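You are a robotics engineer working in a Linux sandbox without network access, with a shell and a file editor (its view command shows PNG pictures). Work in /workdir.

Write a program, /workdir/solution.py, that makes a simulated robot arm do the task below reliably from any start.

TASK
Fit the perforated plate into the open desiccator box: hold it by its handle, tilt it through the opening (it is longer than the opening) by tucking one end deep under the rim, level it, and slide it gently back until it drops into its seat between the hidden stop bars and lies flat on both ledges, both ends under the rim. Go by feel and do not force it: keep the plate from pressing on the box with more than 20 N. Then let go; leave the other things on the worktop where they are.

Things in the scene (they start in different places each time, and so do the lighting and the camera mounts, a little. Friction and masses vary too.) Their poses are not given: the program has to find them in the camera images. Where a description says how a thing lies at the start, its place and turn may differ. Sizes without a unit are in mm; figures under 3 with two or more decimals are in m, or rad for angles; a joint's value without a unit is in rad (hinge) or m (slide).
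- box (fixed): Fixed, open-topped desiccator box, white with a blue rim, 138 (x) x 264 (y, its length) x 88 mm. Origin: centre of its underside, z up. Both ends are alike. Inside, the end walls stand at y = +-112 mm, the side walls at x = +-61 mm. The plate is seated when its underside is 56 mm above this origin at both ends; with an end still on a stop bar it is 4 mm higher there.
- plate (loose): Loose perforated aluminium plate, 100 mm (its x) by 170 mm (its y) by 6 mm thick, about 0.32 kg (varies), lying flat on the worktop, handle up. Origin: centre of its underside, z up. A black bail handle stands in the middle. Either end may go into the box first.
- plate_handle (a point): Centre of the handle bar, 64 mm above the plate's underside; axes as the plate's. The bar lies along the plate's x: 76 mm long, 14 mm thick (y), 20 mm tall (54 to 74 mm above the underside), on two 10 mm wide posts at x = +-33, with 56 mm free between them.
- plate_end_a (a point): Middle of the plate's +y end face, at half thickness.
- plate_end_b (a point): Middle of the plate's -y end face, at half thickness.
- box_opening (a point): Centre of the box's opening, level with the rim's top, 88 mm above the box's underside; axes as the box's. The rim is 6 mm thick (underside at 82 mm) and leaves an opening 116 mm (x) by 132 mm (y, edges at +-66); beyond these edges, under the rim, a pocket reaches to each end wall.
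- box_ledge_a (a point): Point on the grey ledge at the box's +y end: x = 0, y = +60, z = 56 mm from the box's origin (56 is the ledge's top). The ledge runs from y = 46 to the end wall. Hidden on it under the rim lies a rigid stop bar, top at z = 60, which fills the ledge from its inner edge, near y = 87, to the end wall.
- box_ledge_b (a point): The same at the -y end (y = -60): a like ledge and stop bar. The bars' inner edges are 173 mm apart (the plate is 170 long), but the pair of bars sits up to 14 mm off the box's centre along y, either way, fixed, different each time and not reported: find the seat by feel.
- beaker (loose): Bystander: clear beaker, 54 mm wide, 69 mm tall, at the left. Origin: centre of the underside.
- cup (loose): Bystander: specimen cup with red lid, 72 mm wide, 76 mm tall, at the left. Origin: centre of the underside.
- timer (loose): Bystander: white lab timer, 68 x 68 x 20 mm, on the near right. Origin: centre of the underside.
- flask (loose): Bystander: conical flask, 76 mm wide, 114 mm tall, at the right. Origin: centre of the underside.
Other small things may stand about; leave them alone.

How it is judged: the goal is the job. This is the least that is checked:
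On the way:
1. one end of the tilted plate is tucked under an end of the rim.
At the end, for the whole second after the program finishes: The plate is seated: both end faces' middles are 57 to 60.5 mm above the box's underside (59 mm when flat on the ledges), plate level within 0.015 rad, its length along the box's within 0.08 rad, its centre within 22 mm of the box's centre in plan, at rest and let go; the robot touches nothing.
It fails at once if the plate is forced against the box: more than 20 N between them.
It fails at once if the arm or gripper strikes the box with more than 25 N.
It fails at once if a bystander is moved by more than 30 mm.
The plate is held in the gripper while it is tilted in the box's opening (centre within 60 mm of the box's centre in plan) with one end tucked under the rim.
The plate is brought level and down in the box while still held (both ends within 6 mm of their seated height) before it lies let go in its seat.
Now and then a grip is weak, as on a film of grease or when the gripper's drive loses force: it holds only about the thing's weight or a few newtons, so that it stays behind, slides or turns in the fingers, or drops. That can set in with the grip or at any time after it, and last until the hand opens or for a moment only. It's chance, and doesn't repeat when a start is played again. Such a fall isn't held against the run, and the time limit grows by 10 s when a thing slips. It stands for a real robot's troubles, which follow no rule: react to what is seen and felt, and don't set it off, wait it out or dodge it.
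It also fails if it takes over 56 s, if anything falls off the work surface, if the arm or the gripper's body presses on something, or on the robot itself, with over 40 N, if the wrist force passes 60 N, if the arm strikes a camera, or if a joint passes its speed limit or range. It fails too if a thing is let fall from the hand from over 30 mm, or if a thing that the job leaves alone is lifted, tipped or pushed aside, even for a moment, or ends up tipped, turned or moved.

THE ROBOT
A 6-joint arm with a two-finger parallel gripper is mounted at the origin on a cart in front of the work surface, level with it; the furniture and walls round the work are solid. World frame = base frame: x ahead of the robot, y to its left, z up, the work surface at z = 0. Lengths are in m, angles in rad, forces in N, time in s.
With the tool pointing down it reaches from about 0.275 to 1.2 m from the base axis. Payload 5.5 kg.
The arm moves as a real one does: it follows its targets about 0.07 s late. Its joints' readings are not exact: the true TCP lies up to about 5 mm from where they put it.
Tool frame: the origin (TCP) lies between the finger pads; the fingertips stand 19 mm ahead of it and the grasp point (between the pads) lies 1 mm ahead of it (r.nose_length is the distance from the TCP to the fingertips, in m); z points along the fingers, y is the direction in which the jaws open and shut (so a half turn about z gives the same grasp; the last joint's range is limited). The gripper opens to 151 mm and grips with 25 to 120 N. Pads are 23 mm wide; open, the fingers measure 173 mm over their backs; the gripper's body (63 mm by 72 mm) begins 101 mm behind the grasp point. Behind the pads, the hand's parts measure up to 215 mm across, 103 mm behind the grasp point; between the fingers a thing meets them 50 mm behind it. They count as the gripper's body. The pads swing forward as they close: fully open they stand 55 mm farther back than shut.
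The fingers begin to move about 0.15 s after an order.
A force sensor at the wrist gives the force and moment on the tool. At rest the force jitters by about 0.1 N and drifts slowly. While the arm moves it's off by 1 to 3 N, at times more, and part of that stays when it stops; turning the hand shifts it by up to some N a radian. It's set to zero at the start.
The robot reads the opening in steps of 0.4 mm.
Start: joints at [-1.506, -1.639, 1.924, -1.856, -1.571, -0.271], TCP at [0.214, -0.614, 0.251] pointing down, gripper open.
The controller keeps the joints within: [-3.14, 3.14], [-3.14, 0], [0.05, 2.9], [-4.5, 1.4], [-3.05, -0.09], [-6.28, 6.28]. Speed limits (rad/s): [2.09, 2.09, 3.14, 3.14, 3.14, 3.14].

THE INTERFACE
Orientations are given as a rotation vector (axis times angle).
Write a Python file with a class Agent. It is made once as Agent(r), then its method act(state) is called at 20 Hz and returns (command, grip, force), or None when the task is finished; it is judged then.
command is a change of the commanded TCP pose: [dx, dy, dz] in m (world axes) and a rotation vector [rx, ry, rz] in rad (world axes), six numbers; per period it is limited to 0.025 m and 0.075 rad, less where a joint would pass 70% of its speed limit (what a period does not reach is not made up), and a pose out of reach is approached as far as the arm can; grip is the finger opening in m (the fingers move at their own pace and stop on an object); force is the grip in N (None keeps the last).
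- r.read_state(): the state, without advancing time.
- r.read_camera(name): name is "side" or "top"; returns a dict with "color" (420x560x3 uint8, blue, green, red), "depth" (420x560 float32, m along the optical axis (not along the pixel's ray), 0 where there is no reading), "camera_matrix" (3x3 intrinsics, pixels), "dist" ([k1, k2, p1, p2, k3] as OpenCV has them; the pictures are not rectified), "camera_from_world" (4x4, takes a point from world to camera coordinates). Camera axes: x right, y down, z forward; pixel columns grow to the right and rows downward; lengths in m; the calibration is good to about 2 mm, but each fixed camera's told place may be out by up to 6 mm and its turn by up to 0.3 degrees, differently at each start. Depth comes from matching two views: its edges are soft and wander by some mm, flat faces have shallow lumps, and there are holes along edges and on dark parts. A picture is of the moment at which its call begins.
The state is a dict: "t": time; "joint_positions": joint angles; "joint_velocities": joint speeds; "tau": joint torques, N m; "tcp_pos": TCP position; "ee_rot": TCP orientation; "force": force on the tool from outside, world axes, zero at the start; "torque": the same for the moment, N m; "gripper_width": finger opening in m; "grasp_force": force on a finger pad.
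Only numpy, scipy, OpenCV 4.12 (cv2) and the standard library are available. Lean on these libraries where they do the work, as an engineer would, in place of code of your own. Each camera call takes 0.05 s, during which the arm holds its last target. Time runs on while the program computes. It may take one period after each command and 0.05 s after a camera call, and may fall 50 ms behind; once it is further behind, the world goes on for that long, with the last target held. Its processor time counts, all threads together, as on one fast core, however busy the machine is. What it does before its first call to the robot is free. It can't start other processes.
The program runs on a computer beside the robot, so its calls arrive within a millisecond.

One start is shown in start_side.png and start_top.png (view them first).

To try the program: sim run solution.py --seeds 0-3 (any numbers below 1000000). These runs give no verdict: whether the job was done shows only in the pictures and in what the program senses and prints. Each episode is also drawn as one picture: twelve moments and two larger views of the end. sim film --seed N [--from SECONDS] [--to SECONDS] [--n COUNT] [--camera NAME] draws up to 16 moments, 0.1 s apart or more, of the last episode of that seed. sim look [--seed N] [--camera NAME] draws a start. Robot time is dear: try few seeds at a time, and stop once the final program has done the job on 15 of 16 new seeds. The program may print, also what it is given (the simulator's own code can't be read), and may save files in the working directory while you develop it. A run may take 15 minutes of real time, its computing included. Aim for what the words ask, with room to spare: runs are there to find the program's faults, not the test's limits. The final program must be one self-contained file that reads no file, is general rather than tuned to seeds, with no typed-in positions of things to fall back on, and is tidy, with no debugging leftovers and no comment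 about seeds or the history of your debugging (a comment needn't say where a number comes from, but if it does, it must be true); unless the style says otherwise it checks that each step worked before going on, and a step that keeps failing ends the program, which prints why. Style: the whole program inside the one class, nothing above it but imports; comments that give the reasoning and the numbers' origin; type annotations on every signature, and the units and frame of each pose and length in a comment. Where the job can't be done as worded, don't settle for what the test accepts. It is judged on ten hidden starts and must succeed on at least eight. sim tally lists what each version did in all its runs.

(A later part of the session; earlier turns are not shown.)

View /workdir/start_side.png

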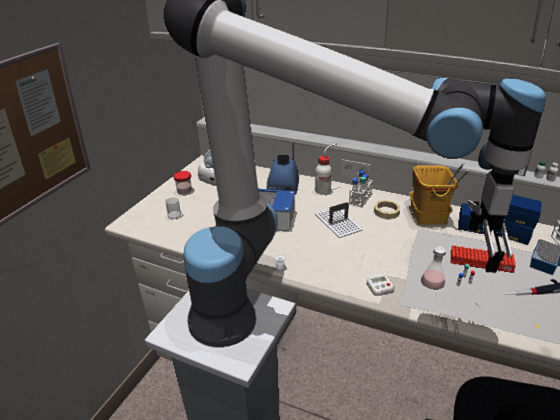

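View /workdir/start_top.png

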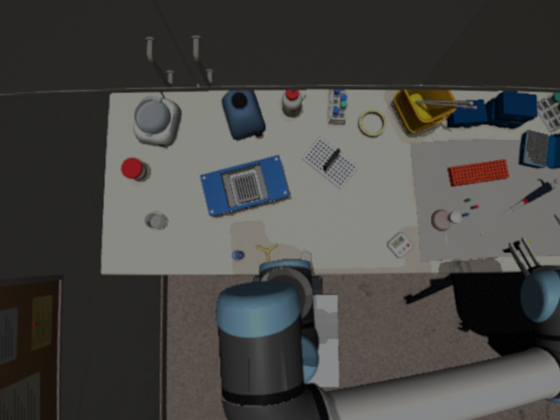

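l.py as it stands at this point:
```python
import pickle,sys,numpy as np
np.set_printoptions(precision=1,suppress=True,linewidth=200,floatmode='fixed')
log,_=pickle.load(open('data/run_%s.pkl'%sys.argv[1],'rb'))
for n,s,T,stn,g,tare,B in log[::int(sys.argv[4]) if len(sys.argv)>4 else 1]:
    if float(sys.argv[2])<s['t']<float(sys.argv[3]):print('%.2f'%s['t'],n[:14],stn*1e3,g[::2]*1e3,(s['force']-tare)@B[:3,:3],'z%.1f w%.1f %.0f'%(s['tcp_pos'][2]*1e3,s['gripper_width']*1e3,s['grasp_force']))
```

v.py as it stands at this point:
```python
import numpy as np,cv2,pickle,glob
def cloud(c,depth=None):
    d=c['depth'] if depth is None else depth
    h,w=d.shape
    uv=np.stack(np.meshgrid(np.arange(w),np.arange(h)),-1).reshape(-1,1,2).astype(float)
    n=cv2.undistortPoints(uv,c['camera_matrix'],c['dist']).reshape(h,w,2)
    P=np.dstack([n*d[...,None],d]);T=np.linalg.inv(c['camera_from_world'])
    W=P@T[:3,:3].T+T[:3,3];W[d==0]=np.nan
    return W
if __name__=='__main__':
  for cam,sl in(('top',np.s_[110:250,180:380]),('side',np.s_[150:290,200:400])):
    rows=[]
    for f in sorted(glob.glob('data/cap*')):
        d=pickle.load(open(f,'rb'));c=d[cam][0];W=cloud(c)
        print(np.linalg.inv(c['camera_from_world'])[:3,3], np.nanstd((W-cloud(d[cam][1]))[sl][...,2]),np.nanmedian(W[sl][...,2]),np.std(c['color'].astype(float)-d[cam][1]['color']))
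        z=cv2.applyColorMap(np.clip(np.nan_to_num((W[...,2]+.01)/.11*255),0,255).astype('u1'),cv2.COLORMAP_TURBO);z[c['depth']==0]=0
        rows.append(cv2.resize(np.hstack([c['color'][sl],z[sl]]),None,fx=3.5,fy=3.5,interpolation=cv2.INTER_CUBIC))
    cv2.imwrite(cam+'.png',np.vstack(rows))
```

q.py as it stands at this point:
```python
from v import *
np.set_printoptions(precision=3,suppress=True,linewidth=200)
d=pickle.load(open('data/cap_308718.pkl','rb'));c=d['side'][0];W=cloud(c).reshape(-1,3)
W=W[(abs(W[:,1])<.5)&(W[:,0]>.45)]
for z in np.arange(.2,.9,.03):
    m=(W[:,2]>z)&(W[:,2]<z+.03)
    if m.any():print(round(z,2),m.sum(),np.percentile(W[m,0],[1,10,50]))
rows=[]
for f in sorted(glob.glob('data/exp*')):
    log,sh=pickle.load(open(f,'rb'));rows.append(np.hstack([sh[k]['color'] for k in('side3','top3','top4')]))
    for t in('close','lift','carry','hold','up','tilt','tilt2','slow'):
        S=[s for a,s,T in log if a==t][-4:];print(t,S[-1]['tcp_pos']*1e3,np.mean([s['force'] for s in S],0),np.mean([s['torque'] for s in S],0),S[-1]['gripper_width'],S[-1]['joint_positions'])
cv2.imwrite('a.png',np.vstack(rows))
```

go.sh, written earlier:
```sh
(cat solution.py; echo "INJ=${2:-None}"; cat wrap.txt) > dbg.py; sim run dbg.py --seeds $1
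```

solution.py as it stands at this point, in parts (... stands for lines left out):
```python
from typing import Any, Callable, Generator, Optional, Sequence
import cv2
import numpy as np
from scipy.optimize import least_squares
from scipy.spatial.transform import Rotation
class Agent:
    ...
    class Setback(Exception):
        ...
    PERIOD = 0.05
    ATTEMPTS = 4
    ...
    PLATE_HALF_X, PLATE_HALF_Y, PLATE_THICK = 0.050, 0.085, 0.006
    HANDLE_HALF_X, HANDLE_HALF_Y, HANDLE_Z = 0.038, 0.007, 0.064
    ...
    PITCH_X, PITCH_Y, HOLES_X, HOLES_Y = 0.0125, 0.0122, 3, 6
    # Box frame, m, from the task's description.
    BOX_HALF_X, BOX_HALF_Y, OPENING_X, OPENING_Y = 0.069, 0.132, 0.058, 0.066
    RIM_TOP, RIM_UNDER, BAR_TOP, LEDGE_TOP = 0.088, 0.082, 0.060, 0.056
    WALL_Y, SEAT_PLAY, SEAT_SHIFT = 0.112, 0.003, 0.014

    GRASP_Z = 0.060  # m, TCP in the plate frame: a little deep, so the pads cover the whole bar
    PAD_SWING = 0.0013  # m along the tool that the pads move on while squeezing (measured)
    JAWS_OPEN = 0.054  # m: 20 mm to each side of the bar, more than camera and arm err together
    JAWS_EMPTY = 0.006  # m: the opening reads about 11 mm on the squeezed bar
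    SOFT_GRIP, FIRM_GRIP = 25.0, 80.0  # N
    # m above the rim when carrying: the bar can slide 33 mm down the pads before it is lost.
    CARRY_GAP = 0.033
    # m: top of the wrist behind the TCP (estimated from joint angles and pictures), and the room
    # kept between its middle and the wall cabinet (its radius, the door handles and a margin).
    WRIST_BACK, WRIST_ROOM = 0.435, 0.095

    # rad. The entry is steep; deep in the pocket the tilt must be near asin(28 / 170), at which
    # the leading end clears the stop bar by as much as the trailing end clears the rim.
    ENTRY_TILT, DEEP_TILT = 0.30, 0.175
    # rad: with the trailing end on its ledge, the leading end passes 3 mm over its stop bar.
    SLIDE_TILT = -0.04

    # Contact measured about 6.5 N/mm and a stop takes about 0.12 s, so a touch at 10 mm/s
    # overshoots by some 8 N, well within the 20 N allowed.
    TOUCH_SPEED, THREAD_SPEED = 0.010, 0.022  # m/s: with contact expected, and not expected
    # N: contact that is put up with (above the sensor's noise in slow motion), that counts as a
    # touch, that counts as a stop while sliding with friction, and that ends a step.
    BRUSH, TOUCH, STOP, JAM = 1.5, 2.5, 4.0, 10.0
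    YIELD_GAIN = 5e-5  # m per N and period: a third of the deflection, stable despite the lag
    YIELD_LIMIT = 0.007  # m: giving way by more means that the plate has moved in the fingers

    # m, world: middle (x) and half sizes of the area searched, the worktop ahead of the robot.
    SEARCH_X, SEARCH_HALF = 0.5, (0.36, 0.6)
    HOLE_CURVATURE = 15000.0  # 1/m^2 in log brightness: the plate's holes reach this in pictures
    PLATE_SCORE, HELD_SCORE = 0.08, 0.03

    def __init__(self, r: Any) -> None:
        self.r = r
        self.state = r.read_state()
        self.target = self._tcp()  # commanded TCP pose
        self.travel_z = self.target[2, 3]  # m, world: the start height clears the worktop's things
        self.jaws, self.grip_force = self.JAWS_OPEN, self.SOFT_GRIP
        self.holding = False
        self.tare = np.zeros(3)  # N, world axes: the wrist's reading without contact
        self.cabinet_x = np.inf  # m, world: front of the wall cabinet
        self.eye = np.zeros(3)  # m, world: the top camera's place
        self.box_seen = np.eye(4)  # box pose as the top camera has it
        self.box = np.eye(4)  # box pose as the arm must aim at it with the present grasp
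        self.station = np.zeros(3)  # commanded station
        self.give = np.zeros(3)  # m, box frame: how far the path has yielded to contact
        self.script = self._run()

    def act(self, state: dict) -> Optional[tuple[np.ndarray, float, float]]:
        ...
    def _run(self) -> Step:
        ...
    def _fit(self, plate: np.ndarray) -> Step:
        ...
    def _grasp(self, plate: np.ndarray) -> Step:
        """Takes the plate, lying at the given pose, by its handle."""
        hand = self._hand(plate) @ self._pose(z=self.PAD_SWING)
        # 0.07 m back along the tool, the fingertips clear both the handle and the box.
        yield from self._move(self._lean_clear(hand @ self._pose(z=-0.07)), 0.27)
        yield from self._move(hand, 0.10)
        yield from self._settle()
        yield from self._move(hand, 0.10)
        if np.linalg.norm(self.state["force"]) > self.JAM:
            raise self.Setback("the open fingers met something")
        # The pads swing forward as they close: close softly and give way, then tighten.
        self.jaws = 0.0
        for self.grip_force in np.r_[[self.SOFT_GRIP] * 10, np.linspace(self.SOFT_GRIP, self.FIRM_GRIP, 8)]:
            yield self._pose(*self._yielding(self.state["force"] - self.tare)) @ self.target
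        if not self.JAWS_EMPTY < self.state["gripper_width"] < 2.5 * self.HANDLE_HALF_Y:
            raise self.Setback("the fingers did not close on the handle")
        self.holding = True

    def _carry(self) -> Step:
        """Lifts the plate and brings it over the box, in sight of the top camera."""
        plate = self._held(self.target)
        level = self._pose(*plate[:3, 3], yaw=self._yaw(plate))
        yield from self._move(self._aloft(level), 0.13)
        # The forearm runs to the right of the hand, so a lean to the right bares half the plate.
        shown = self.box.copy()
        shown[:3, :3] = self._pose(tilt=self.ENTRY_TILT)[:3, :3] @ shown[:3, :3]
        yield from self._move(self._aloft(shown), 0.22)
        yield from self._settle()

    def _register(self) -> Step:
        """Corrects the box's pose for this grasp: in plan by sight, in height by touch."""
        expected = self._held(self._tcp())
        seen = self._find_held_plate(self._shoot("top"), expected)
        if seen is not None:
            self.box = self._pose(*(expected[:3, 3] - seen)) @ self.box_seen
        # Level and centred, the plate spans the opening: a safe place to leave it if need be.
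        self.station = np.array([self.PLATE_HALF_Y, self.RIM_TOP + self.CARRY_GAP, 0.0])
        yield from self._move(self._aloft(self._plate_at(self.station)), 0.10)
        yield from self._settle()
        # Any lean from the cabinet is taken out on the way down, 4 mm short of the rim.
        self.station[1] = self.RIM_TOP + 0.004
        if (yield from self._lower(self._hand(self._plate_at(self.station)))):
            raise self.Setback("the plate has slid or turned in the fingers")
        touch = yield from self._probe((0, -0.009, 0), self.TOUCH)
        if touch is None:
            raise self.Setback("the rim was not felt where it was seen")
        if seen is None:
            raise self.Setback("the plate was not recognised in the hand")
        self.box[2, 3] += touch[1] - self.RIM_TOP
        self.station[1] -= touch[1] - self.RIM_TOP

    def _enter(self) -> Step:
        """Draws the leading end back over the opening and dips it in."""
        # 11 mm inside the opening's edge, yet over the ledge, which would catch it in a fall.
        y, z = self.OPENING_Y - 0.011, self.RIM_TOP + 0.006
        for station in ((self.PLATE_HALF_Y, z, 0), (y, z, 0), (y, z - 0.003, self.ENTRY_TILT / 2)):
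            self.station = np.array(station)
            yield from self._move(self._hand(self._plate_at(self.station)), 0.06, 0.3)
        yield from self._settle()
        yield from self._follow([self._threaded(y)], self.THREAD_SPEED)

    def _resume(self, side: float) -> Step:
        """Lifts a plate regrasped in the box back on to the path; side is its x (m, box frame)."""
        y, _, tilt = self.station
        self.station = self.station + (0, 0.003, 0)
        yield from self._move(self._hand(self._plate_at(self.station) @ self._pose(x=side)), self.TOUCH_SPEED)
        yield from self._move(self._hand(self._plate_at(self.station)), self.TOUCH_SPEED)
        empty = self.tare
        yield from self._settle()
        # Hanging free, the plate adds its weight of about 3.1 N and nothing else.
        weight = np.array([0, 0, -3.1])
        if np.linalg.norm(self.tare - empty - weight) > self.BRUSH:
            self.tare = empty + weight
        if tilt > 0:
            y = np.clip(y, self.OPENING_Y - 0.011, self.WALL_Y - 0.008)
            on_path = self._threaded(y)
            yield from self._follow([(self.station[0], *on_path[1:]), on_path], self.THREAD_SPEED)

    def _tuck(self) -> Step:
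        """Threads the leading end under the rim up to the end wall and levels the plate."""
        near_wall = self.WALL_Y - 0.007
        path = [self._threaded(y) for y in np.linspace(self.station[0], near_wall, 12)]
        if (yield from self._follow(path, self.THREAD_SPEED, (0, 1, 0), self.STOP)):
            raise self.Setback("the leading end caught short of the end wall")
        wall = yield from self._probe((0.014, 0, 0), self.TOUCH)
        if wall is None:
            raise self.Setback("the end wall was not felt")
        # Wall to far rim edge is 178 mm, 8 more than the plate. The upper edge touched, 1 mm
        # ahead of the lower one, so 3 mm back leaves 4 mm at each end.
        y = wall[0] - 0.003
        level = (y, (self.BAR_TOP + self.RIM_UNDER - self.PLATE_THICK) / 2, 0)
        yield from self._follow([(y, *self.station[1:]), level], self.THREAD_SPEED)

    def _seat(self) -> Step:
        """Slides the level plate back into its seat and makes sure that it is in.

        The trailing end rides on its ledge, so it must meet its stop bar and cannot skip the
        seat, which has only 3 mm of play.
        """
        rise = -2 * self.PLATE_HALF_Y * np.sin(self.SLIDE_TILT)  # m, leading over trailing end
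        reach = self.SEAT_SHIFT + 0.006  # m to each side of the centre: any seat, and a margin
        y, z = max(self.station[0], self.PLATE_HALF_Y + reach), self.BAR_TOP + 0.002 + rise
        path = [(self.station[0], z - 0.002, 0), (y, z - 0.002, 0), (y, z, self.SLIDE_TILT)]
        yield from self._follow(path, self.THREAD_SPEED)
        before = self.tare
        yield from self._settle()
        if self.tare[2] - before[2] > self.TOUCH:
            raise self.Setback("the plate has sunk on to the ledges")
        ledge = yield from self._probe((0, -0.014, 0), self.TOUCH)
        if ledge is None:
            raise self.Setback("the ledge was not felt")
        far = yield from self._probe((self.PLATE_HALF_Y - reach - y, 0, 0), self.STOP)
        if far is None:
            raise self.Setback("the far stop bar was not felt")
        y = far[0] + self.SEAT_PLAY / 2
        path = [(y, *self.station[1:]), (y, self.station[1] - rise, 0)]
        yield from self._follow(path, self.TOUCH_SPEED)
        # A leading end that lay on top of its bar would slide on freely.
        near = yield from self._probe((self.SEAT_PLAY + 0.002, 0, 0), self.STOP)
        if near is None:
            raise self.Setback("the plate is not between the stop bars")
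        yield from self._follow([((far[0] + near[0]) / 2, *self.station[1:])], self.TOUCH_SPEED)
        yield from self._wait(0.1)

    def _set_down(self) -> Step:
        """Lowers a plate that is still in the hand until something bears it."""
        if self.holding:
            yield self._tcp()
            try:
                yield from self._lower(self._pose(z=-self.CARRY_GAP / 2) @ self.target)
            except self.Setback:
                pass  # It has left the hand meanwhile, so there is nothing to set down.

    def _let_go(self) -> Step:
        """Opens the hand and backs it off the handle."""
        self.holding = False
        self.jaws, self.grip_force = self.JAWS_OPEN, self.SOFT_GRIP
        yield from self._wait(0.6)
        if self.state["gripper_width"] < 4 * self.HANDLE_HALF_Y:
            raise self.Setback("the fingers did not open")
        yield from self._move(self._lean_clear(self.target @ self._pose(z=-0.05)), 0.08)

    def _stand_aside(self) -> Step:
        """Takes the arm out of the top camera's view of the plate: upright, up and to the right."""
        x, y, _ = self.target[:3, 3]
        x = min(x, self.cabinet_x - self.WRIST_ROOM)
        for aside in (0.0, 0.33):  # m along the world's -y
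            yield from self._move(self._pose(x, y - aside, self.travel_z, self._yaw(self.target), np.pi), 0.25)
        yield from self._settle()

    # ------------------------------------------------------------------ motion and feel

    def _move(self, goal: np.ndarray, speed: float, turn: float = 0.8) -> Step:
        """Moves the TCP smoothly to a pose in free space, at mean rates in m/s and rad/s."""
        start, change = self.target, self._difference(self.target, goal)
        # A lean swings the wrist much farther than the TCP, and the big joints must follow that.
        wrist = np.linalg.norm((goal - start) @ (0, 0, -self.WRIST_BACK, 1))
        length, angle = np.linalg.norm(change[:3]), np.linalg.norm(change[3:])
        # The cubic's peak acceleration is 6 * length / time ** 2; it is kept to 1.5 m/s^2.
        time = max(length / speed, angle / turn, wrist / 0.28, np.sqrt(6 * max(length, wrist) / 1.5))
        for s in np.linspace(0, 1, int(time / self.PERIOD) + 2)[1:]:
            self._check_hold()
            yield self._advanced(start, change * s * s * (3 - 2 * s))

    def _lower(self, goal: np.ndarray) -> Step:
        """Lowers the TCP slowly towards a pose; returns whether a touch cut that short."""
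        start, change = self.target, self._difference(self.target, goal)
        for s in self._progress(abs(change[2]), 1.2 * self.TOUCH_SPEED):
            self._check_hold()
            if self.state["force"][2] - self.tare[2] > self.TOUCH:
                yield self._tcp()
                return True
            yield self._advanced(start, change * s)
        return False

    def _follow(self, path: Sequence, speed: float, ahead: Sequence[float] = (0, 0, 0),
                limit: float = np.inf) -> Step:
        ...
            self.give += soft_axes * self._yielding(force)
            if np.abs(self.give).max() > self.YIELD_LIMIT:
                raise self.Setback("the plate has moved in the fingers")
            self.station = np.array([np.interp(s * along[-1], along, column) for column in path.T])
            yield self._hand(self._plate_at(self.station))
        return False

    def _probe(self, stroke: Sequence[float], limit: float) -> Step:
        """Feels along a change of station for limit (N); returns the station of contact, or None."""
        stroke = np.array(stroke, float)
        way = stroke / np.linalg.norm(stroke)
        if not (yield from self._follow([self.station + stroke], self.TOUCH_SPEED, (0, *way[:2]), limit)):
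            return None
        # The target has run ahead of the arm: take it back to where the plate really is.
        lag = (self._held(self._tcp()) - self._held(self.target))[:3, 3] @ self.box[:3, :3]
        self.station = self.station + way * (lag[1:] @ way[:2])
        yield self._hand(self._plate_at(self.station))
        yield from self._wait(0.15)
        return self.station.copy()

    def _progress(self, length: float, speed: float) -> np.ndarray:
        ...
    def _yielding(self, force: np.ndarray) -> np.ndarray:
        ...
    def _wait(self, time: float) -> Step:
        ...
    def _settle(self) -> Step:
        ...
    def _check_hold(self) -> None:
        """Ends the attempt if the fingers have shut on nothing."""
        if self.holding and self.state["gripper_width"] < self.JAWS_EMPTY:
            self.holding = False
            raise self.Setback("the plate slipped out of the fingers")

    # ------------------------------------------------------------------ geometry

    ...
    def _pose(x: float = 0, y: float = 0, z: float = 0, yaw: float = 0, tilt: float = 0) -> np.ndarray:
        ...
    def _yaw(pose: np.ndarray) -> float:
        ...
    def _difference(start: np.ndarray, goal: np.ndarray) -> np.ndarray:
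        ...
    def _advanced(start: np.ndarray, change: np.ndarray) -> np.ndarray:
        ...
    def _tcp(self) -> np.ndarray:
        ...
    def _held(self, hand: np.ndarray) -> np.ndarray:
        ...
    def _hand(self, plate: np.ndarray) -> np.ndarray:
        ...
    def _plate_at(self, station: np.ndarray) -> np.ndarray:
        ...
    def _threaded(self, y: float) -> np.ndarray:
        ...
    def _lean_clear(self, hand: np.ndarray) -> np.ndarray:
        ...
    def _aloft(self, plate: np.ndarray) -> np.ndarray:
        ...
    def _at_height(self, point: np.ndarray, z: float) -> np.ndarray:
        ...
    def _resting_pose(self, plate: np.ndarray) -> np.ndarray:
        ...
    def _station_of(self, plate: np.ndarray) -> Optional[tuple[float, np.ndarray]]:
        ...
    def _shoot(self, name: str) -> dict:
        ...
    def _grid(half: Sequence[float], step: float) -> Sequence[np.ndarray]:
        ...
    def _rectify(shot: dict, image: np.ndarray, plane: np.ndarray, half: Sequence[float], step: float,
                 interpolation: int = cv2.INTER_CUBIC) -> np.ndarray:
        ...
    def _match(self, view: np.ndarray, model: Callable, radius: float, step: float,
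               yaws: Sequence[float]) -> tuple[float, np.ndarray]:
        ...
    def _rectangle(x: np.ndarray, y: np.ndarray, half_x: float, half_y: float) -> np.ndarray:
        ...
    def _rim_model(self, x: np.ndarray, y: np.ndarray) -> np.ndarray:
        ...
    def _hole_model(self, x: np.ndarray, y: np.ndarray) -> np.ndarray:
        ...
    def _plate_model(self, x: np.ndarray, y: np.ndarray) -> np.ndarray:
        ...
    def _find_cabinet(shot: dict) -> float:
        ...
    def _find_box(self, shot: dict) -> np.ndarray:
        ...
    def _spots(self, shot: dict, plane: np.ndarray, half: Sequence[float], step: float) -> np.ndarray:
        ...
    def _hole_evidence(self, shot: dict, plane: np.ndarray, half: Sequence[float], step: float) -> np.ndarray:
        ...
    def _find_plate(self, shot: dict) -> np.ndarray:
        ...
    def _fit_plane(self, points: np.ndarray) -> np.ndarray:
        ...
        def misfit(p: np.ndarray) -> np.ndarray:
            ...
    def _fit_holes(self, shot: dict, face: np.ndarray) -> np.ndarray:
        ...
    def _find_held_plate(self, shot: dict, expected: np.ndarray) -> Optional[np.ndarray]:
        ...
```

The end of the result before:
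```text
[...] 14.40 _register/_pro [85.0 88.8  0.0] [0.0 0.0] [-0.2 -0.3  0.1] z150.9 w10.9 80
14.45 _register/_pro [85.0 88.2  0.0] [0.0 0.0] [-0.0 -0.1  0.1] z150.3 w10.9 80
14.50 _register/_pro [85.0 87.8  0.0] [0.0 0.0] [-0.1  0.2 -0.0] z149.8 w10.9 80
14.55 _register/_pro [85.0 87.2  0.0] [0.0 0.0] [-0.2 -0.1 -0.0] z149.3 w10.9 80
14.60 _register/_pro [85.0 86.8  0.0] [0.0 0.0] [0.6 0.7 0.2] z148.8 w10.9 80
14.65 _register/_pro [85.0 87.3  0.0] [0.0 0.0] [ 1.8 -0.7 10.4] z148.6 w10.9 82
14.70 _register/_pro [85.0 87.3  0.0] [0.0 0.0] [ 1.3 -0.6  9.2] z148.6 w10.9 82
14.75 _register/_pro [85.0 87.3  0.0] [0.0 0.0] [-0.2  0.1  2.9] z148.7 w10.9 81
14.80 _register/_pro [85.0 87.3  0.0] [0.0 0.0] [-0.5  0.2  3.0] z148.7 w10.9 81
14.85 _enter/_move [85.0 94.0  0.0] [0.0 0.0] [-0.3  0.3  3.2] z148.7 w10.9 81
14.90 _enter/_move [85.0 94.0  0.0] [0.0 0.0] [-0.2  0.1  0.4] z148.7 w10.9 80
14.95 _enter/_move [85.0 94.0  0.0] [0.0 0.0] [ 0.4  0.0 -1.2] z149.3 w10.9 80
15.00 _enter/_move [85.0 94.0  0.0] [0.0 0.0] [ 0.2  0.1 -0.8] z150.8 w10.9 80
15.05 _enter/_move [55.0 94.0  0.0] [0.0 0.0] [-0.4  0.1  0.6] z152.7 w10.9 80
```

```bash
cd /workdir; python3 - <<'E'
s=open('solution.py').read()
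def rep(a,b):
    global s
    assert s.count(a)==1,(s.count(a),a);s=s.replace(a,b)
def between(a,b,new):
    global s
    i=s.index(a);j=s.index(b,i);s=s[:i]+new+s[j:]
rep("JAWS_OPEN = 0.054  # m: 20 mm","JAWS_OPEN = 0.060  # m: 23 mm")
rep("80.0  # N\n","80.0  # N\n    WEAK_GRIP = 50.0  # N on a pad: a sound grip reads within a few N of FIRM_GRIP\n")
between("    # Contact measured about","    # N: contact that is put",'''    # m/s. A touch is noticed up to a period late. Flat on the box the force was measured to rise
    # by up to 20 N/mm, on an edge by less than half that, so at these speeds either kind of touch
    # overshoots by about 6 N, well within the 20 N allowed. Threading expects no contact.
    FLAT_SPEED, EDGE_SPEED, THREAD_SPEED = 0.006, 0.010, 0.022
''')
rep("a third of the deflection, stable despite the lag","no more than the stiffest contact's deflection")
rep("    PLATE_SCORE, HELD_SCORE = 0.08, 0.03\n","    # Least match scores: under half of what a loose plate and a half-hidden, held one reach.\n    PLATE_SCORE, HELD_SCORE = 0.08, 0.05\n")
rep("        self.holding = False\n        self.tare","        self.holding = False  # the plate is in the fingers\n        self.firm = False  # and the grip has not weakened since they closed\n        self.tare")
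between("        yield from self._move(hand, 0.10)\n        yield from self._settle()","    def _carry",'''        yield from self._settle()
        yield from self._move(hand, 0.10)
        for _ in range(self.ATTEMPTS):
            yield from self._settle()
            if np.linalg.norm(self.tare) > self.JAM:
                raise self.Setback("the open fingers met something")
            # The pads swing forward as they close: close softly and give way, then tighten.
            self.jaws = 0.0
            for time in np.arange(0, 1.1, self.PERIOD):
                self.grip_force = float(np.interp(time, (0.5, 0.85), (self.SOFT_GRIP, self.FIRM_GRIP)))
                yield self._pose(*self._yielding(self.state["force"] - self.tare)) @ self.target
            if not self.JAWS_EMPTY < self.state["gripper_width"] < 2.5 * self.HANDLE_HALF_Y:
                raise self.Setback("the fingers did not close on the handle")
            if self.state["grasp_force"] > self.WEAK_GRIP:
                self.holding = self.firm = True
                return
            print(f"The grip is weak at {self.state['t']:.1f} s: gripping again.")
            yield from self._open()
            yield from self._move(hand, self.EDGE_SPEED)
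        raise self.Setback("the grip stays weak")

''')
between("        # Level and centred, the plate spans","        if touch is None",'''        yield from self._move(self._aloft(self.box), 0.10)
        yield from self._settle()
        # Any lean from the cabinet is taken out on the way down, 3 mm short of the rim.
        self.station = np.array([self.PLATE_HALF_Y, self.RIM_TOP + 0.003, 0.0])
        if (yield from self._lower(self._plate_at(self.station), self.EDGE_SPEED)):
            raise self.Setback("the plate has slid or turned in the fingers")
        touch = yield from self._probe((0, -0.008, 0), self.FLAT_SPEED, self.TOUCH)
''')
rep("(0.014, 0, 0), self.TOUCH","(0.014, 0, 0), self.EDGE_SPEED, self.TOUCH")
rep("(0, -0.014, 0), self.TOUCH","(0, -0.014, 0), self.EDGE_SPEED, self.TOUCH")
rep("- y, 0, 0), self.STOP","- y, 0, 0), self.EDGE_SPEED, self.STOP")
rep("0.002, 0, 0), self.STOP","0.002, 0, 0), self.FLAT_SPEED, self.STOP")
rep("stroke: Sequence[float], limit","stroke: Sequence[float], speed: float, limit")
rep('"""Feels along a change of station for limit (N); returns the station of contact, or None."""','"""Feels along a change of station at speed (m/s) for limit (N); returns the station there, or None."""')
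rep("[self.station + stroke], self.TOUCH_SPEED","[self.station + stroke], speed")
between("    def _set_down","    def _stand_aside",'''    def _set_down(self) -> Step:
        """Lowers a plate that is still in the hand on to the nearest place that will bear it."""
        if not self.holding:
            return
        self.firm = False
        plate = self._held(self.target)
        local = np.linalg.inv(self.box) @ plate
        extent = np.abs(local[:3, :2]) @ (self.PLATE_HALF_X, self.PLATE_HALF_Y)  # m, box axes
        low = np.abs(local[:3, 3]) - extent  # m, box frame: the plate's least |x|, |y| and z
        try:
            if low[0] > self.BOX_HALF_X + 0.01 or low[1] > self.BOX_HALF_Y + 0.01 or (
                    low[2] < self.RIM_TOP and max(low[:2]) > 0):
                # Beside the box: on the worktop, fast as far as the plate can have slid.
                rest, speed = self._pose(*plate[:2, 3], yaw=self._yaw(plate)), self.THREAD_SPEED
                yield from self._move(self._hand(rest @ self._pose(z=min(plate[2, 3], self.CARRY_GAP))), 0.13)
            elif low[2] > self.RIM_TOP - 0.002:
                # Over the box: level and centred, the plate spans the opening.
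                rest, speed = self.box @ self._pose(z=self.RIM_TOP), self.EDGE_SPEED
                above = self.box @ self._pose(z=low[2] + 0.004)
                yield from self._move(self._lean_clear(self._hand(above)), 0.22)
            else:
                # In the box: on the ledge and, unless the trailing end is through, the rim's edge.
                span = self.station[0] + self.OPENING_Y
                tilt = np.arctan2(self.RIM_TOP - self.BAR_TOP, span) if self.station[2] > 0 else 0.0
                tilt *= span < 2 * self.PLATE_HALF_Y
                rest, speed = self._plate_at(np.array([self.station[0], self.BAR_TOP, tilt])), self.EDGE_SPEED
            yield from self._lower(self._pose(z=-0.007) @ rest, speed)
        except self.Setback as why:
            print(f"While setting it down, {why}.")

    def _open(self) -> Step:
        """Opens the fingers."""
        self.holding = self.firm = False
        self.jaws, self.grip_force = self.JAWS_OPEN, self.SOFT_GRIP
        yield from self._wait(0.55)
        if self.state["gripper_width"] < 4 * self.HANDLE_HALF_Y:
            raise self.Setback("the fingers did not open")

    def _let_go(self) -> Step:
        """Opens the hand and backs it off the handle."""
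        yield from self._open()
        yield from self._move(self._lean_clear(self.target @ self._pose(z=-0.05)), 0.08)

''')
between("    def _lower","            self._check_hold()\n            if self.state[\"force\"][2]",'''    def _lower(self, plate: np.ndarray, speed: float) -> Step:
        """Lowers the plate towards a pose at speed (m/s); returns whether a touch cut that short."""
        start, change = self.target, self._difference(self.target, self._hand(plate))
        for s in self._progress(abs(change[2]) + self.PLATE_HALF_X * np.linalg.norm(change[3:]), speed):
''')
rep('"""Ends the attempt if the fingers have shut on nothing."""','"""Ends the attempt if the plate is gone, or if the grip weakens, as the plate may then shift."""')
rep('''slipped out of the fingers")
''','''slipped out of the fingers")
        if self.firm and self.state["grasp_force"] < self.WEAK_GRIP:
            raise self.Setback("the grip has weakened")
''')
s=s.replace("TOUCH_SPEED","EDGE_SPEED")
open('solution.py','w').write(s)
E
sh go.sh 11 "('_tuck',0.8,0.4,0.03)"; sh go.sh 12 "('_seat',2.5,0.4,0.03)"; sh go.sh 31 "('_register',0.2,0.1,0.016)"
```

```text
seed 11: ran (46.22 s, 1.02 s of it while the program computed)
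  peaks (forces smoothed over 0.04 s; joint_speed as a share of its limit): {'wrist_N': 6.61, 'joint_speed': 0.49}
  printed:
    plate [ 0.4488  0.1785 -0.0012] [-0.001 -0.012] 0.1
    The grip is weak at 6.3 s: gripping again.
    box [ 0.567 -0.218] 2.81 held [ 0.4 -4.  -0. ] 0.197
    pk0.0 | _grasp@0.0 pk7.1 | _carry@8.4 pk5.0 | _register@11.7 [[85.  87.7] give [0. 0.]] pk7.9 | _enter@18.2 pk1.7 | _tuck@21.0
    INJECT 21.8167 [0.07170242 0.06697776 0.3       ]
    Attempt 1 failed at 22.0 s: the grip has weakened.
    WEAK 22.0167 0.0 ['_set_down', '_lower']
    pk2.7 | _set_down@22.0 pk3.2 | _let_go@22.1 pk3.8 | _stand_aside@23.3
    plate [ 0.5698 -0.2132  0.0742] [-0.073 -0.196] -0.33
    pk4.3 | _grasp@25.8 pk10.8 | _resume@30.2 pk3.2 | _tuck@32.2
    The plate is seated: both stop bars were felt.
    [[111.8  64.5] give [0. 0.]] pk3.4 | _seat@36.6 [[108.8  62. ] give [0. 0.]] [[80.1 62. ] give [0.  0.6]] [[83.2 55.2] give [0.  1.4]] pk8.6 | _let_go@43.7 pk4.0 | end@44.9
    id 172401
seed 11 drawn, picture: /workdir/pics/film_16_11.png
1 run
seed 12: ran (44.95 s, 0.95 s of it while the program computed)
  peaks (forces smoothed over 0.04 s; joint_speed as a share of its limit): {'wrist_N': 7.46, 'joint_speed': 0.48}
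  printed:
    plate [ 5.285e-01 -8.470e-02  3.000e-04] [0.003 0.006] 1.06
    box [0.553 0.266] 2.91 held [-2.9  0.6 -0. ] 0.108
    pk0.0 | _grasp@0.0 pk10.5 | _carry@5.5 pk5.9 | _register@8.5 [[85.  88.4] give [0. 0.]] pk3.8 | _enter@14.7 pk1.6 | _tuck@17.6
    INJECT 25.575 [ 0.10073956  0.06248628 -0.04      ]
    Attempt 1 failed at 25.8 s: the grip has weakened.
    WEAK 25.775 0.0 ['_set_down', '_lower']
    [[111.5  64.5] give [0. 0.]] pk4.2 | _seat@23.0 [[108.5  62.5] give [0. 0.]] pk5.0 | _set_down@25.8 pk3.8 | _let_go@25.8 pk4.9 | _stand_aside@27.0
    plate [0.548  0.252  0.0586] [-0.01   0.019] -0.24
    The plate is seated: both stop bars were felt.
    pk5.4 | _grasp@29.3 pk13.5 | _resume@33.6 pk3.6 | _seat@34.5 [[105.   62.5] give [0. 0.]] [[73.1 62.5] give [0.  0.8]] [[76.2 55.7] give [0.  0.9]] pk8.9 | _let_go@42.5 pk5.0 | end@43.6
    id 27958
seed 12 drawn, picture: /workdir/pics/film_17_12.png
1 run
seed 31: ran (40.8 s, 0.8 s of it while the program computed)
  peaks (forces smoothed over 0.04 s; joint_speed as a share of its limit): {'wrist_N': 6.63, 'joint_speed': 0.38}
  printed:
    plate [ 0.5915 -0.2828  0.0044] [-0.02  -0.016] -0.06
    box [0.512 0.177] 3.12 held [ 1.1  1.  -0. ] 0.123
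    INJECT 8.7583 [0. 0. 0.]
    Attempt 1 failed at 9.0 s: the grip has weakened.
    WEAK 8.9583 0.0 ['_set_down', '_move']
    While setting it down, the plate slipped out of the fingers.
    pk0.0 | _grasp@0.0 pk8.8 | _carry@5.1 pk5.7 | _register@8.5 pk3.8 | _set_down@9.0 pk4.1 | _let_go@9.1 pk4.8 | _stand_aside@10.3
    plate [0.5111 0.1781 0.0928] [-0.004  0.001] -0.02
    box [0.511 0.176] 3.12 held [ 1.1  1.  -0. ] 0.127
    pk4.5 | _grasp@12.5 pk6.5 | _carry@16.8 pk5.9 | _register@18.4 [[85.  87.4] give [0. 0.]] pk5.7 | _enter@23.8 pk1.4 | _tuck@26.6
    The plate is seated: both stop bars were felt.
    [[111.9  64.5] give [0. 0.]] pk3.7 | _seat@32.1 [[108.9  62.4] give [0. 0.]] [[89.2 62.4] give [0.  0.4]] [[92.3 55.6] give [0.  0.6]] pk7.9 | _let_go@38.3 pk4.5 | end@39.5
    id 96498
seed 31 drawn, picture: /workdir/pics/film_18_31.png
1 run
```

```bash
cd /workdir; python3 l.py 172401 5.6 6.4 2; mkdir -p looks; cp pics/look_* looks/; for i in $(seq 100 150); do sim look --seed $i --camera top >/dev/null; done; cat > q.py <<'E'
from v import *
import re
np.set_printoptions(precision=3,suppress=True,linewidth=200)
for f in sorted(glob.glob('data/exp*')):
    log,sh=pickle.load(open(f,'rb'));c=sh['top3'];W=cloud(c).reshape(-1,3)-c['tcp'][:3,3];r=np.hypot(W[:,0],W[:,1])
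    print([round(float(np.median(W[(r>a)&(r<a+.01)&(W[:,2]>.3),2])),3) for a in np.arange(0,.06,.01)], np.nanmax(W[(r<.1)&(W[:,2]>.38),0]))
    W=cloud(sh['side1']).reshape(-1,3);W=W[(W[:,1]>-.1)&(W[:,1]<.1)&(W[:,0]>.58)&(W[:,0]<.8)]
    print([(round(float(z),2),round(float(np.median(W[m,0])),3)) for z in np.arange(.53,.64,.01) if (m:=(W[:,2]>z)&(W[:,2]<z+.01)).sum()>10])
o=[]
for f in glob.glob('pics/look_*'):
    n=int(re.findall(r'\d+',f)[0]);im=cv2.imread(f).astype('f4');m=((im[...,0]-im[...,2])>.3*im[...,0]).astype('f4');m[:125]=0;m[255:]=0;m[:,440:]=0
    d=cv2.GaussianBlur(cv2.blur(m,(90,45)),(0,0),5);v,u=np.unravel_index(d.argmax(),d.shape)
    g=im.mean(2);e=[255+np.argmin(np.diff(np.median(g[255:300,a:a+30],1))) for a in(125,340)]
    o.append((round(float(np.interp(u,[140,355],e)-v),1),n+8 if n<26 else n+74,int(u)))
print(sorted(o)[::-1])
E
python3 q.py
```

```text
5.67 _grasp [0.0 0.0 0.0] [0.0 0.0] [ 2.1 -2.4  6.4] z60.0 w13.6 5
5.77 _grasp [0.0 0.0 0.0] [0.0 0.0] [-0.4  0.1 -1.1] z60.2 w13.3 26
5.87 _grasp [0.0 0.0 0.0] [0.0 0.0] [-0.4  0.1  1.0] z60.3 w12.5 40
5.97 _grasp [0.0 0.0 0.0] [0.0 0.0] [-0.6 -0.0  0.1] z60.3 w13.6 10
6.07 _grasp [0.0 0.0 0.0] [0.0 0.0] [-0.6  0.1 -0.3] z60.3 w13.6 7
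6.17 _grasp [0.0 0.0 0.0] [0.0 0.0] [-0.7 -0.0 -0.4] z60.3 w13.6 7
6.27 _grasp [0.0 0.0 0.0] [0.0 0.0] [-0.5 -0.1 -0.5] z60.3 w13.6 7
6.37 _grasp/_open/_ [0.0 0.0 0.0] [0.0 0.0] [-0.1  0.2  0.9] z60.4 w13.3 26
[0.436, 0.435, 0.435, 0.433, 0.424, 0.421] 0.04461239220033497
[(0.54, 0.679), (0.55, 0.656), (0.56, 0.64), (0.57, 0.636), (0.58, 0.634), (0.59, 0.629), (0.6, 0.615), (0.61, 0.608), (0.62, 0.608), (0.63, 0.608)]
[0.436, 0.436, 0.436, 0.437, 0.433, 0.424] 0.0887965856203442
[(0.54, 0.693), (0.55, 0.672), (0.56, 0.65), (0.57, 0.639), (0.58, 0.64), (0.59, 0.636), (0.6, 0.626), (0.61, 0.619), (0.62, 0.617), (0.63, 0.615)]
[0.439, 0.439, 0.438, 0.438, 0.429, 0.423] 0.0985744205411504
[(0.56, 0.668), (0.57, 0.648), (0.58, 0.643), (0.59, 0.639), (0.6, 0.633), (0.61, 0.62), (0.62, 0.615), (0.63, 0.615)]
[(112.5, 147, 246), (111.8, 116, 311), (110.0, 11, 354), (107.0, 119, 325), (105.5, 106, 218), (105.0, 111, 384), (101.9, 105, 324), (101.4, 104, 317), (100.8, 12, 204), (99.5, 101, 221), (98.9, 100, 334), (97.5, 20, 219), (96.7, 130, 222), (95.5, 22, 248), (95.1, 27, 229), (94.4, 112, 350), (93.0, 103, 225), (92.7, 144, 231), (92.6, 26, 324), (92.1, 23, 318), (92.0, 135, 383), (91.6, 146, 330), (90.0, 128, 248), (89.0, 122, 364), (89.0, 121, 362), (87.4, 31, 228), (87.3, 140, 304), (87.3, 126, 344), (86.0, 127, 376), (86.0, 28, 354), (86.0, 21, 360), (85.0, 115, 251), (84.1, 15, 341), (83.0, 120, 388), (82.5, 114, 251), (82.0, 107, 367), (82.0, 10, 372), (81.9, 138, 332), (81.9, 29, 336), (81.1, 17, 349), (79.7, 134, 210), (79.3, 125, 316), (78.7, 143, 308), (78.1, 137, 352), (77.5, 123, 247), (77.1, 18, 235), (77.0, 13, 247), (76.0, 24, 210), (75.0, 133, 358), (74.8, 25, 340), (74.7, 32, 199), (74.2, 117, 325), (72.8, 109, 235), (72.0, 108, 367), (70.3, 142, 174), (69.0, 30, 367), (68.8, 136, 350), (68.3, 149, 331), (68.0, 113, 319), (67.2, 148, 184), (66.7, 132, 222), (66.1, 118, 218), (66.0, 102, 381), (65.4, 124, 203), (65.2, 110, 218), (65.1, 150, 331), (64.6, 131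, 336), (64.4, 141, 235), (63.7, 16, 208), (62.1, 14, 199), (62.0, 139, 363), (61.8, 129, 216), (60.9, 145, 353), (56.7, 33, 231), (52.0, 19, 194)]
```

```bash
cd /workdir; python3 - <<'E'
s=open('solution.py').read()
def between(a,b,new):
    global s
    i=s.index(a);j=s.index(b,i);s=s[:i]+new+s[j:]
between("        y, z = self.OPENING_Y - 0.011","    def _resume",'''        # Skimming the rim with a slight tilt keeps the wrist low and still, clear of the cabinet.
        y, z = self.OPENING_Y - 0.011, self.RIM_TOP + 0.004
        for station in ((self.PLATE_HALF_Y, z, 0), (y, z - 0.001, 0.04)):
            self.station = np.array(station)
            yield from self._move(self._hand(self._plate_at(self.station)), 0.04)
        yield from self._settle()
        yield from self._follow([self._threaded(y)], 0.7 * self.THREAD_SPEED)

''')
s=s.replace("(estimated from joint angles and pictures)","(measured in depth pictures)")
open('solution.py','w').write(s)
w=open('wrap.txt').read()
w=w.replace("        o=super().act(st)","        if s.inj and INJ[3] is None and st['t']<s.inj+INJ[2]:st=dict(st,grasp_force=10.)\n        o=super().act(st)").replace("if o and s.inj and","if o and s.inj and INJ[3] and")
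open('wrap.txt','w').write(w)
E
sh go.sh 147 "('_carry',0.7,0.3,None)"; sh go.sh 116 "('_tuck',1.8,0.3,None)"; sh go.sh 26 "('_carry',1.3,0.5,0.02)"; sh go.sh 19 "('_carry',1.9,0.5,0.02)"; sim tally
```

```text
seed 147: ran (44.41 s, 0.96 s of it while the program computed)
  peaks (forces smoothed over 0.04 s; joint_speed as a share of its limit): {'wrist_N': 23.33, 'joint_speed': 0.3}
  printed:
    plate [ 0.4642 -0.2276  0.0052] [-0.012 -0.004] 0.21
    INJECT 5.8333 [0. 0. 0.]
    Attempt 1 failed at 5.9 s: the grip has weakened.
    WEAK 5.8833 10.0 ['_set_down', '_move']
    pk0.0 | _grasp@0.0 pk10.1 | _carry@5.1 pk4.8 | _set_down@5.9 pk26.4 | _let_go@8.3 pk1.5 | _stand_aside@9.5
    plate [ 0.463  -0.2255  0.0099] [ 0.01  -0.014] 0.21
    box [0.579 0.104] 0.04 held [ 1.  -1.9 -0. ] 0.157
    pk3.0 | _grasp@11.9 pk9.9 | _carry@16.3 pk5.0 | _register@19.2 [[85.  87.8] give [0. 0.]] pk5.5 | _enter@25.8 pk1.2 | _tuck@28.7
    The plate is seated: both stop bars were felt.
    [[111.   64.5] give [0. 0.]] pk3.7 | _seat@34.1 [[108.  62.] give [0. 0.]] [[71.4 62. ] give [0.  0.4]] [[74.2 55.2] give [0. 1.]] pk7.2 | _let_go@41.9 pk4.1 | end@43.1
    id 69490
seed 147 drawn, picture: /workdir/pics/film_19_147.png
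1 run
seed 116: ran (49.29 s, 0.89 s of it while the program computed)
  peaks (forces smoothed over 0.04 s; joint_speed as a share of its limit): {'wrist_N': 6.74, 'joint_speed': 0.48}
  printed:
    plate [ 0.5456  0.2687 -0.0024] [-0.005  0.003] 0.16
    The grip is weak at 6.7 s: gripping again.
    box [ 0.581 -0.101] 0.31 held [-0.5  4.7  0. ] 0.18
    pk0.0 | _grasp@0.0 pk7.1 | _carry@8.7 pk4.6 | _register@11.9 [[85.  87.5] give [0. 0.]] pk4.9 | _enter@19.2 pk1.1 | _tuck@22.1
    INJECT 23.9333 [0.08970349 0.06503476 0.23935321]
    Attempt 1 failed at 24.0 s: the grip has weakened.
    WEAK 23.9833 10.0 ['_set_down', '_lower']
    pk0.9 | _set_down@24.0 pk4.4 | _let_go@25.1 pk4.1 | _stand_aside@26.3
    plate [ 0.5772 -0.0937  0.0716] [-0.046  0.171] 0.3
    The grip is weak at 33.2 s: gripping again.
    pk4.7 | _grasp@28.7 pk9.5 | _resume@35.2 pk3.5 | _tuck@36.8
    The plate is seated: both stop bars were felt.
    [[109.6  64.5] give [0. 0.]] pk3.6 | _seat@40.1 [[106.6  61.5] give [0. 0.]] [[82.4 61.5] give [0.  0.6]] [[85.3 54.7] give [0.  0.6]] pk9.2 | _let_go@46.8 pk3.5 | end@48.0
    id 106876
seed 116 drawn, picture: /workdir/pics/film_20_116.png
1 run
seed 26: ran (13.02 s, 0.68 s of it while the program computed)
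  peaks (forces smoothed over 0.04 s; joint_speed as a share of its limit): {'wrist_N': 7.53, 'joint_speed': 0.43}
  printed:
    plate [ 4.996e-01  9.430e-02 -4.000e-04] [-0.013 -0.007] 0.32
    INJECT 7.4917 [0. 0. 0.]
    Attempt 1 failed at 7.7 s: the grip has weakened.
    WEAK 7.6917 0.0 ['_set_down', '_move']
    While setting it down, the plate slipped out of the fingers.
    pk0.0 | _grasp@0.0 pk9.3 | _carry@6.1 pk5.3 | _set_down@7.7 pk8.1 | _let_go@8.2 pk5.6 | _stand_aside@9.4
    Giving up: the plate is not in sight, handle up.
    pk2.6 | end@11.5
    id 190432
seed 26 drawn, picture: /workdir/pics/film_21_26.png
1 run
seed 19: ran (13.12 s, 0.87 s of it while the program computed)
  peaks (forces smoothed over 0.04 s; joint_speed as a share of its limit): {'wrist_N': 6.94, 'joint_speed': 0.45}
  printed:
    plate [ 0.5128 -0.1068 -0.0023] [-0.001  0.003] -0.17
    INJECT 7.375 [0. 0. 0.]
    Attempt 1 failed at 7.6 s: the grip has weakened.
    WEAK 7.575 0.0 ['_set_down', '_move']
    While setting it down, the plate slipped out of the fingers.
    pk0.0 | _grasp@0.0 pk8.1 | _carry@5.5 pk5.6 | _set_down@7.6 pk6.3 | _let_go@8.1 pk7.2 | _stand_aside@9.3
    Giving up: the plate is not in sight, handle up.
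    pk2.0 | end@11.4
    id 283614
seed 19 drawn, picture: /workdir/pics/film_22_19.png
1 run
version 1, cap.py: 4 runs, on seeds 0-3; peak wrist force 0 N, highest fall 0 mm, largest shift of a thing to be left alone 0 mm
version 2, exp.py: 4 runs, on seeds 0-3; peak wrist force 15 N, highest fall 0 mm, largest shift of a thing to be left alone 0 mm
version 3, dbg.py: 7 runs, on seeds 0-2,24,27-29; peak wrist force 8 N, highest fall 0 mm, largest shift of a thing to be left alone 0 mm
version 4, dbg.py: 1 runs, on seeds 11; peak wrist force 7 N, highest fall 7 mm, largest shift of a thing to be left alone 0 mm
version 5, dbg.py: 1 runs, on seeds 12; peak wrist force 8 N, highest fall 0 mm, largest shift of a thing to be left alone 0 mm
version 6, dbg.py: 1 runs, on seeds 31; peak wrist force 7 N, highest fall 12 mm, largest shift of a thing to be left alone 0 mm
version 7, dbg.py: 1 runs, on seeds 147; peak wrist force 23 N, highest fall 0 mm, largest shift of a thing to be left alone 0 mm
version 8, dbg.py: 1 runs, on seeds 116; peak wrist force 7 N, highest fall 0 mm, largest shift of a thing to be left alone 0 mm
version 9, dbg.py: 1 runs, on seeds 26; peak wrist force 8 N, highest fall 20 mm, largest shift of a thing to be left alone 0 mm
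version 10, dbg.py: 1 runs, on seeds 19; peak wrist force 7 N, highest fall 31 mm, largest shift of a thing to be left alone 0 mm
The program as it stands hasn't run.
```

```bash
cd /workdir; python3 - <<'E'
import cv2,numpy as np
cv2.imwrite('a.png',np.vstack([cv2.imread(f)[675:] for f in('pics/film_21_26.png','pics/film_22_19.png')]))
E
python3 l.py 190432 7.4 8.4; python3 l.py 283614 7.4 8.3;python3 l.py 69490 7.9 8.5; python3 l.py 106876 32.4 34 2
```

View /workdir/a.png

```text
7.44 _carry/_move [0.0 0.0 0.0] [0.0 0.0] [-0.2  0.5 -3.8] z185.2 w10.9 80
7.49 _carry/_move [0.0 0.0 0.0] [0.0 0.0] [ 0.1  0.7 -3.8] z186.3 w10.9 80
7.54 _carry/_move [0.0 0.0 0.0] [0.0 0.0] [-0.4  0.7 -3.8] z187.5 w10.9 80
7.59 _carry/_move [0.0 0.0 0.0] [0.0 0.0] [ 0.4  0.6 -4.7] z188.8 w10.9 80
7.64 _carry/_move [0.0 0.0 0.0] [0.0 0.0] [ 0.2  0.6 -3.9] z190.1 w10.9 80
7.69 _set_down/_mov [0.0 0.0 0.0] [0.0 0.0] [0.7 1.0 0.5] z191.6 w17.6 0
7.74 _set_down/_mov [0.0 0.0 0.0] [0.0 0.0] [ 0.4 -8.0 -0.2] z193.1 w19.9 0
7.79 _set_down/_mov [0.0 0.0 0.0] [0.0 0.0] [ 0.7 -1.9  0.5] z193.6 w19.9 0
7.84 _set_down/_mov [0.0 0.0 0.0] [0.0 0.0] [ 0.9  1.4 -0.0] z193.4 w19.9 0
7.89 _set_down/_mov [0.0 0.0 0.0] [0.0 0.0] [ 0.5  1.7 -0.1] z192.9 w19.9 0
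7.94 _set_down/_mov [0.0 0.0 0.0] [0.0 0.0] [ 0.3  0.9 -1.1] z192.3 w19.9 0
7.99 _set_down/_mov [0.0 0.0 0.0] [0.0 0.0] [ 0.6  0.8 -1.6] z191.6 w19.9 0
8.04 _set_down/_mov [0.0 0.0 0.0] [0.0 0.0] [ 0.3  0.2 -0.6] z190.9 w19.9 0
8.09 _set_down/_mov [0.0 0.0 0.0] [0.0 0.0] [ 1.1  0.0 -0.2] z190.1 w19.9 0
8.14 _set_down/_mov [0.0 0.0 0.0] [0.0 0.0] [ 0.3 -0.7  0.1] z189.3 w19.9 0
8.19 _set_down/_mov [0.0 0.0 0.0] [0.0 0.0] [ 0.2 -0.7 -0.7] z188.5 w13.6 0
8.24 _let_go/_open/ [0.0 0.0 0.0] [0.0 0.0] [-0.2 -0.9 -0.2] z187.7 w5.9 0
8.29 _let_go/_open/ [0.0 0.0 0.0] [0.0 0.0] [ 0.4 -5.5 -0.4] z187.0 w0.4 0
8.34 _let_go/_open/ [0.0 0.0 0.0] [0.0 0.0] [ 0.3 -1.7 -0.4] z186.8 w0.0 0
8.39 _let_go/_open/ [0.0 0.0 0.0] [0.0 0.0] [ 0.0 -0.4 -0.2] z186.7 w0.0 0
7.42 _carry/_move [0.0 0.0 0.0] [0.0 0.0] [-0.0  0.2 -3.0] z195.4 w10.9 80
7.47 _carry/_move [0.0 0.0 0.0] [0.0 0.0] [-0.2  0.0 -3.0] z196.4 w10.9 80
7.53 _carry/_move [0.0 0.0 0.0] [0.0 0.0] [ 0.1  0.2 -2.8] z197.5 w10.9 80
7.58 _set_down/_mov [0.0 0.0 0.0] [0.0 0.0] [ 0.3 -0.6 -0.9] z198.5 w17.6 0
7.62 _set_down/_mov [0.0 0.0 0.0] [0.0 0.0] [ 4.0 -4.8 -0.7] z199.5 w19.9 0
7.67 _set_down/_mov [0.0 0.0 0.0] [0.0 0.0] [ 0.8 -0.1 -0.2] z199.7 w19.9 0
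7.72 _set_down/_mov [0.0 0.0 0.0] [0.0 0.0] [-0.7  1.3 -0.3] z199.5 w19.9 0
7.78 _set_down/_mov [0.0 0.0 0.0] [0.0 0.0] [-0.3  1.8 -0.7] z199.1 w19.9 0
7.83 _set_down/_mov [0.0 0.0 0.0] [0.0 0.0] [-0.6  1.9 -0.1] z198.5 w19.9 0
7.88 _set_down/_mov [0.0 0.0 0.0] [0.0 0.0] [-0.5  1.1  0.0] z197.8 w19.9 0
7.92 _set_down/_mov [0.0 0.0 0.0] [0.0 0.0] [-0.0  1.1 -0.7] z197.0 w19.9 0
7.97 _set_down/_mov [0.0 0.0 0.0] [0.0 0.0] [-0.5  0.9 -0.5] z196.1 w19.9 0
8.03 _set_down/_mov [0.0 0.0 0.0] [0.0 0.0] [-0.5  0.7  0.6] z195.1 w19.9 0
8.07 _set_down/_mov [0.0 0.0 0.0] [0.0 0.0] [-0.5  0.6 -0.0] z194.1 w13.6 0
8.12 _let_go/_open/ [0.0 0.0 0.0] [0.0 0.0] [-0.6 -0.2  0.8] z193.1 w5.9 0
8.18 _let_go/_open/ [0.0 0.0 0.0] [0.0 0.0] [ 3.5 -6.3  0.1] z192.2 w0.4 0
8.22 _let_go/_open/ [0.0 0.0 0.0] [0.0 0.0] [ 1.3 -2.0 -0.4] z191.8 w0.0 0
8.28 _let_go/_open/ [0.0 0.0 0.0] [0.0 0.0] [ 0.1 -0.3 -0.4] z191.8 w0.0 0
7.93 _set_down/_low [0.0 0.0 0.0] [0.0 0.0] [ 0.0 -0.0 -3.3] z66.7 w10.9 80
7.98 _set_down/_low [0.0 0.0 0.0] [0.0 0.0] [ 0.0  0.1 -3.5] z65.6 w10.9 80
8.03 _set_down/_low [0.0 0.0 0.0] [0.0 0.0] [-0.2 -0.1 -3.3] z64.5 w10.9 80
8.08 _set_down/_low [0.0 0.0 0.0] [0.0 0.0] [-0.1  0.0 -3.3] z63.4 w10.9 80
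8.13 _set_down/_low [0.0 0.0 0.0] [0.0 0.0] [-0.3  0.2 -3.3] z62.4 w10.9 80
8.18 _set_down/_low [0.0 0.0 0.0] [0.0 0.0] [-0.0  0.2 -3.1] z61.3 w10.9 80
8.23 _set_down/_low [0.0 0.0 0.0] [0.0 0.0] [-5.3  5.8 25.2] z60.5 w10.9 85
8.28 _let_go/_open/ [0.0 0.0 0.0] [0.0 0.0] [-2.7  3.8 19.0] z60.6 w10.9 84
8.33 _let_go/_open/ [0.0 0.0 0.0] [0.0 0.0] [0.3 0.1 0.1] z60.7 w10.9 81
8.38 _let_go/_open/ [0.0 0.0 0.0] [0.0 0.0] [ 0.5 -0.6  0.7] z60.7 w10.9 81
8.43 _let_go/_open/ [0.0 0.0 0.0] [0.0 0.0] [ 0.9 -0.7  1.0] z60.7 w10.9 81
8.48 _let_go/_open/ [0.0 0.0 0.0] [0.0 0.0] [-0.0  0.2 -0.1] z60.5 w17.6 0
32.44 _grasp [ 92.0  59.7 177.6] [0.0 0.0] [-0.1 -0.1 -0.0] z133.3 w29.6 0
32.54 _grasp [ 92.0  59.7 177.6] [0.0 0.0] [-3.2  0.4  8.9] z133.4 w13.6 5
32.64 _grasp [ 92.0  59.7 177.6] [0.0 0.0] [ 0.3 -0.0 -1.3] z133.6 w13.3 25
32.74 _grasp [ 92.0  59.7 177.6] [0.0 0.0] [0.2 0.6 0.4] z133.7 w12.5 41
32.84 _grasp [ 92.0  59.7 177.6] [0.0 0.0] [ 0.4  0.1 -1.2] z133.7 w13.3 28
32.94 _grasp [ 92.0  59.7 177.6] [0.0 0.0] [ 0.4  0.0 -1.0] z133.6 w13.3 23
33.04 _grasp [ 92.0  59.7 177.6] [0.0 0.0] [ 0.3  0.1 -0.6] z133.6 w13.3 23
33.14 _grasp [ 92.0  59.7 177.6] [0.0 0.0] [ 0.3  0.1 -0.9] z133.6 w13.3 23
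33.24 _grasp/_open/_ [ 92.0  59.7 177.6] [0.0 0.0] [ 0.3 -0.1 -0.9] z133.6 w13.3 23
33.34 _grasp/_open/_ [ 92.0  59.7 177.6] [0.0 0.0] [ 0.3  0.1 -0.7] z133.6 w13.3 23
33.44 _grasp/_open/_ [ 92.0  59.7 177.6] [0.0 0.0] [ 0.1  0.1 -0.1] z133.7 w27.7 0
33.54 _grasp/_open/_ [ 92.0  59.7 177.6] [0.0 0.0] [0.0 0.0 0.2] z133.7 w43.7 0
33.64 _grasp/_open/_ [ 92.0  59.7 177.6] [0.0 0.0] [0.1 0.1 0.0] z133.7 w58.9 0
33.74 _grasp/_move [ 92.0  59.7 177.6] [0.0 0.0] [-0.1  0.1 -0.1] z133.7 w60.1 0
33.84 _grasp/_settle [ 92.0  59.7 177.6] [0.0 0.0] [ 0.2 -0.1 -0.0] z133.4 w60.1 0
33.94 _grasp/_settle [ 92.0  59.7 177.6] [0.0 0.0] [-0.1 -0.0 -0.0] z133.3 w60.1 0
```

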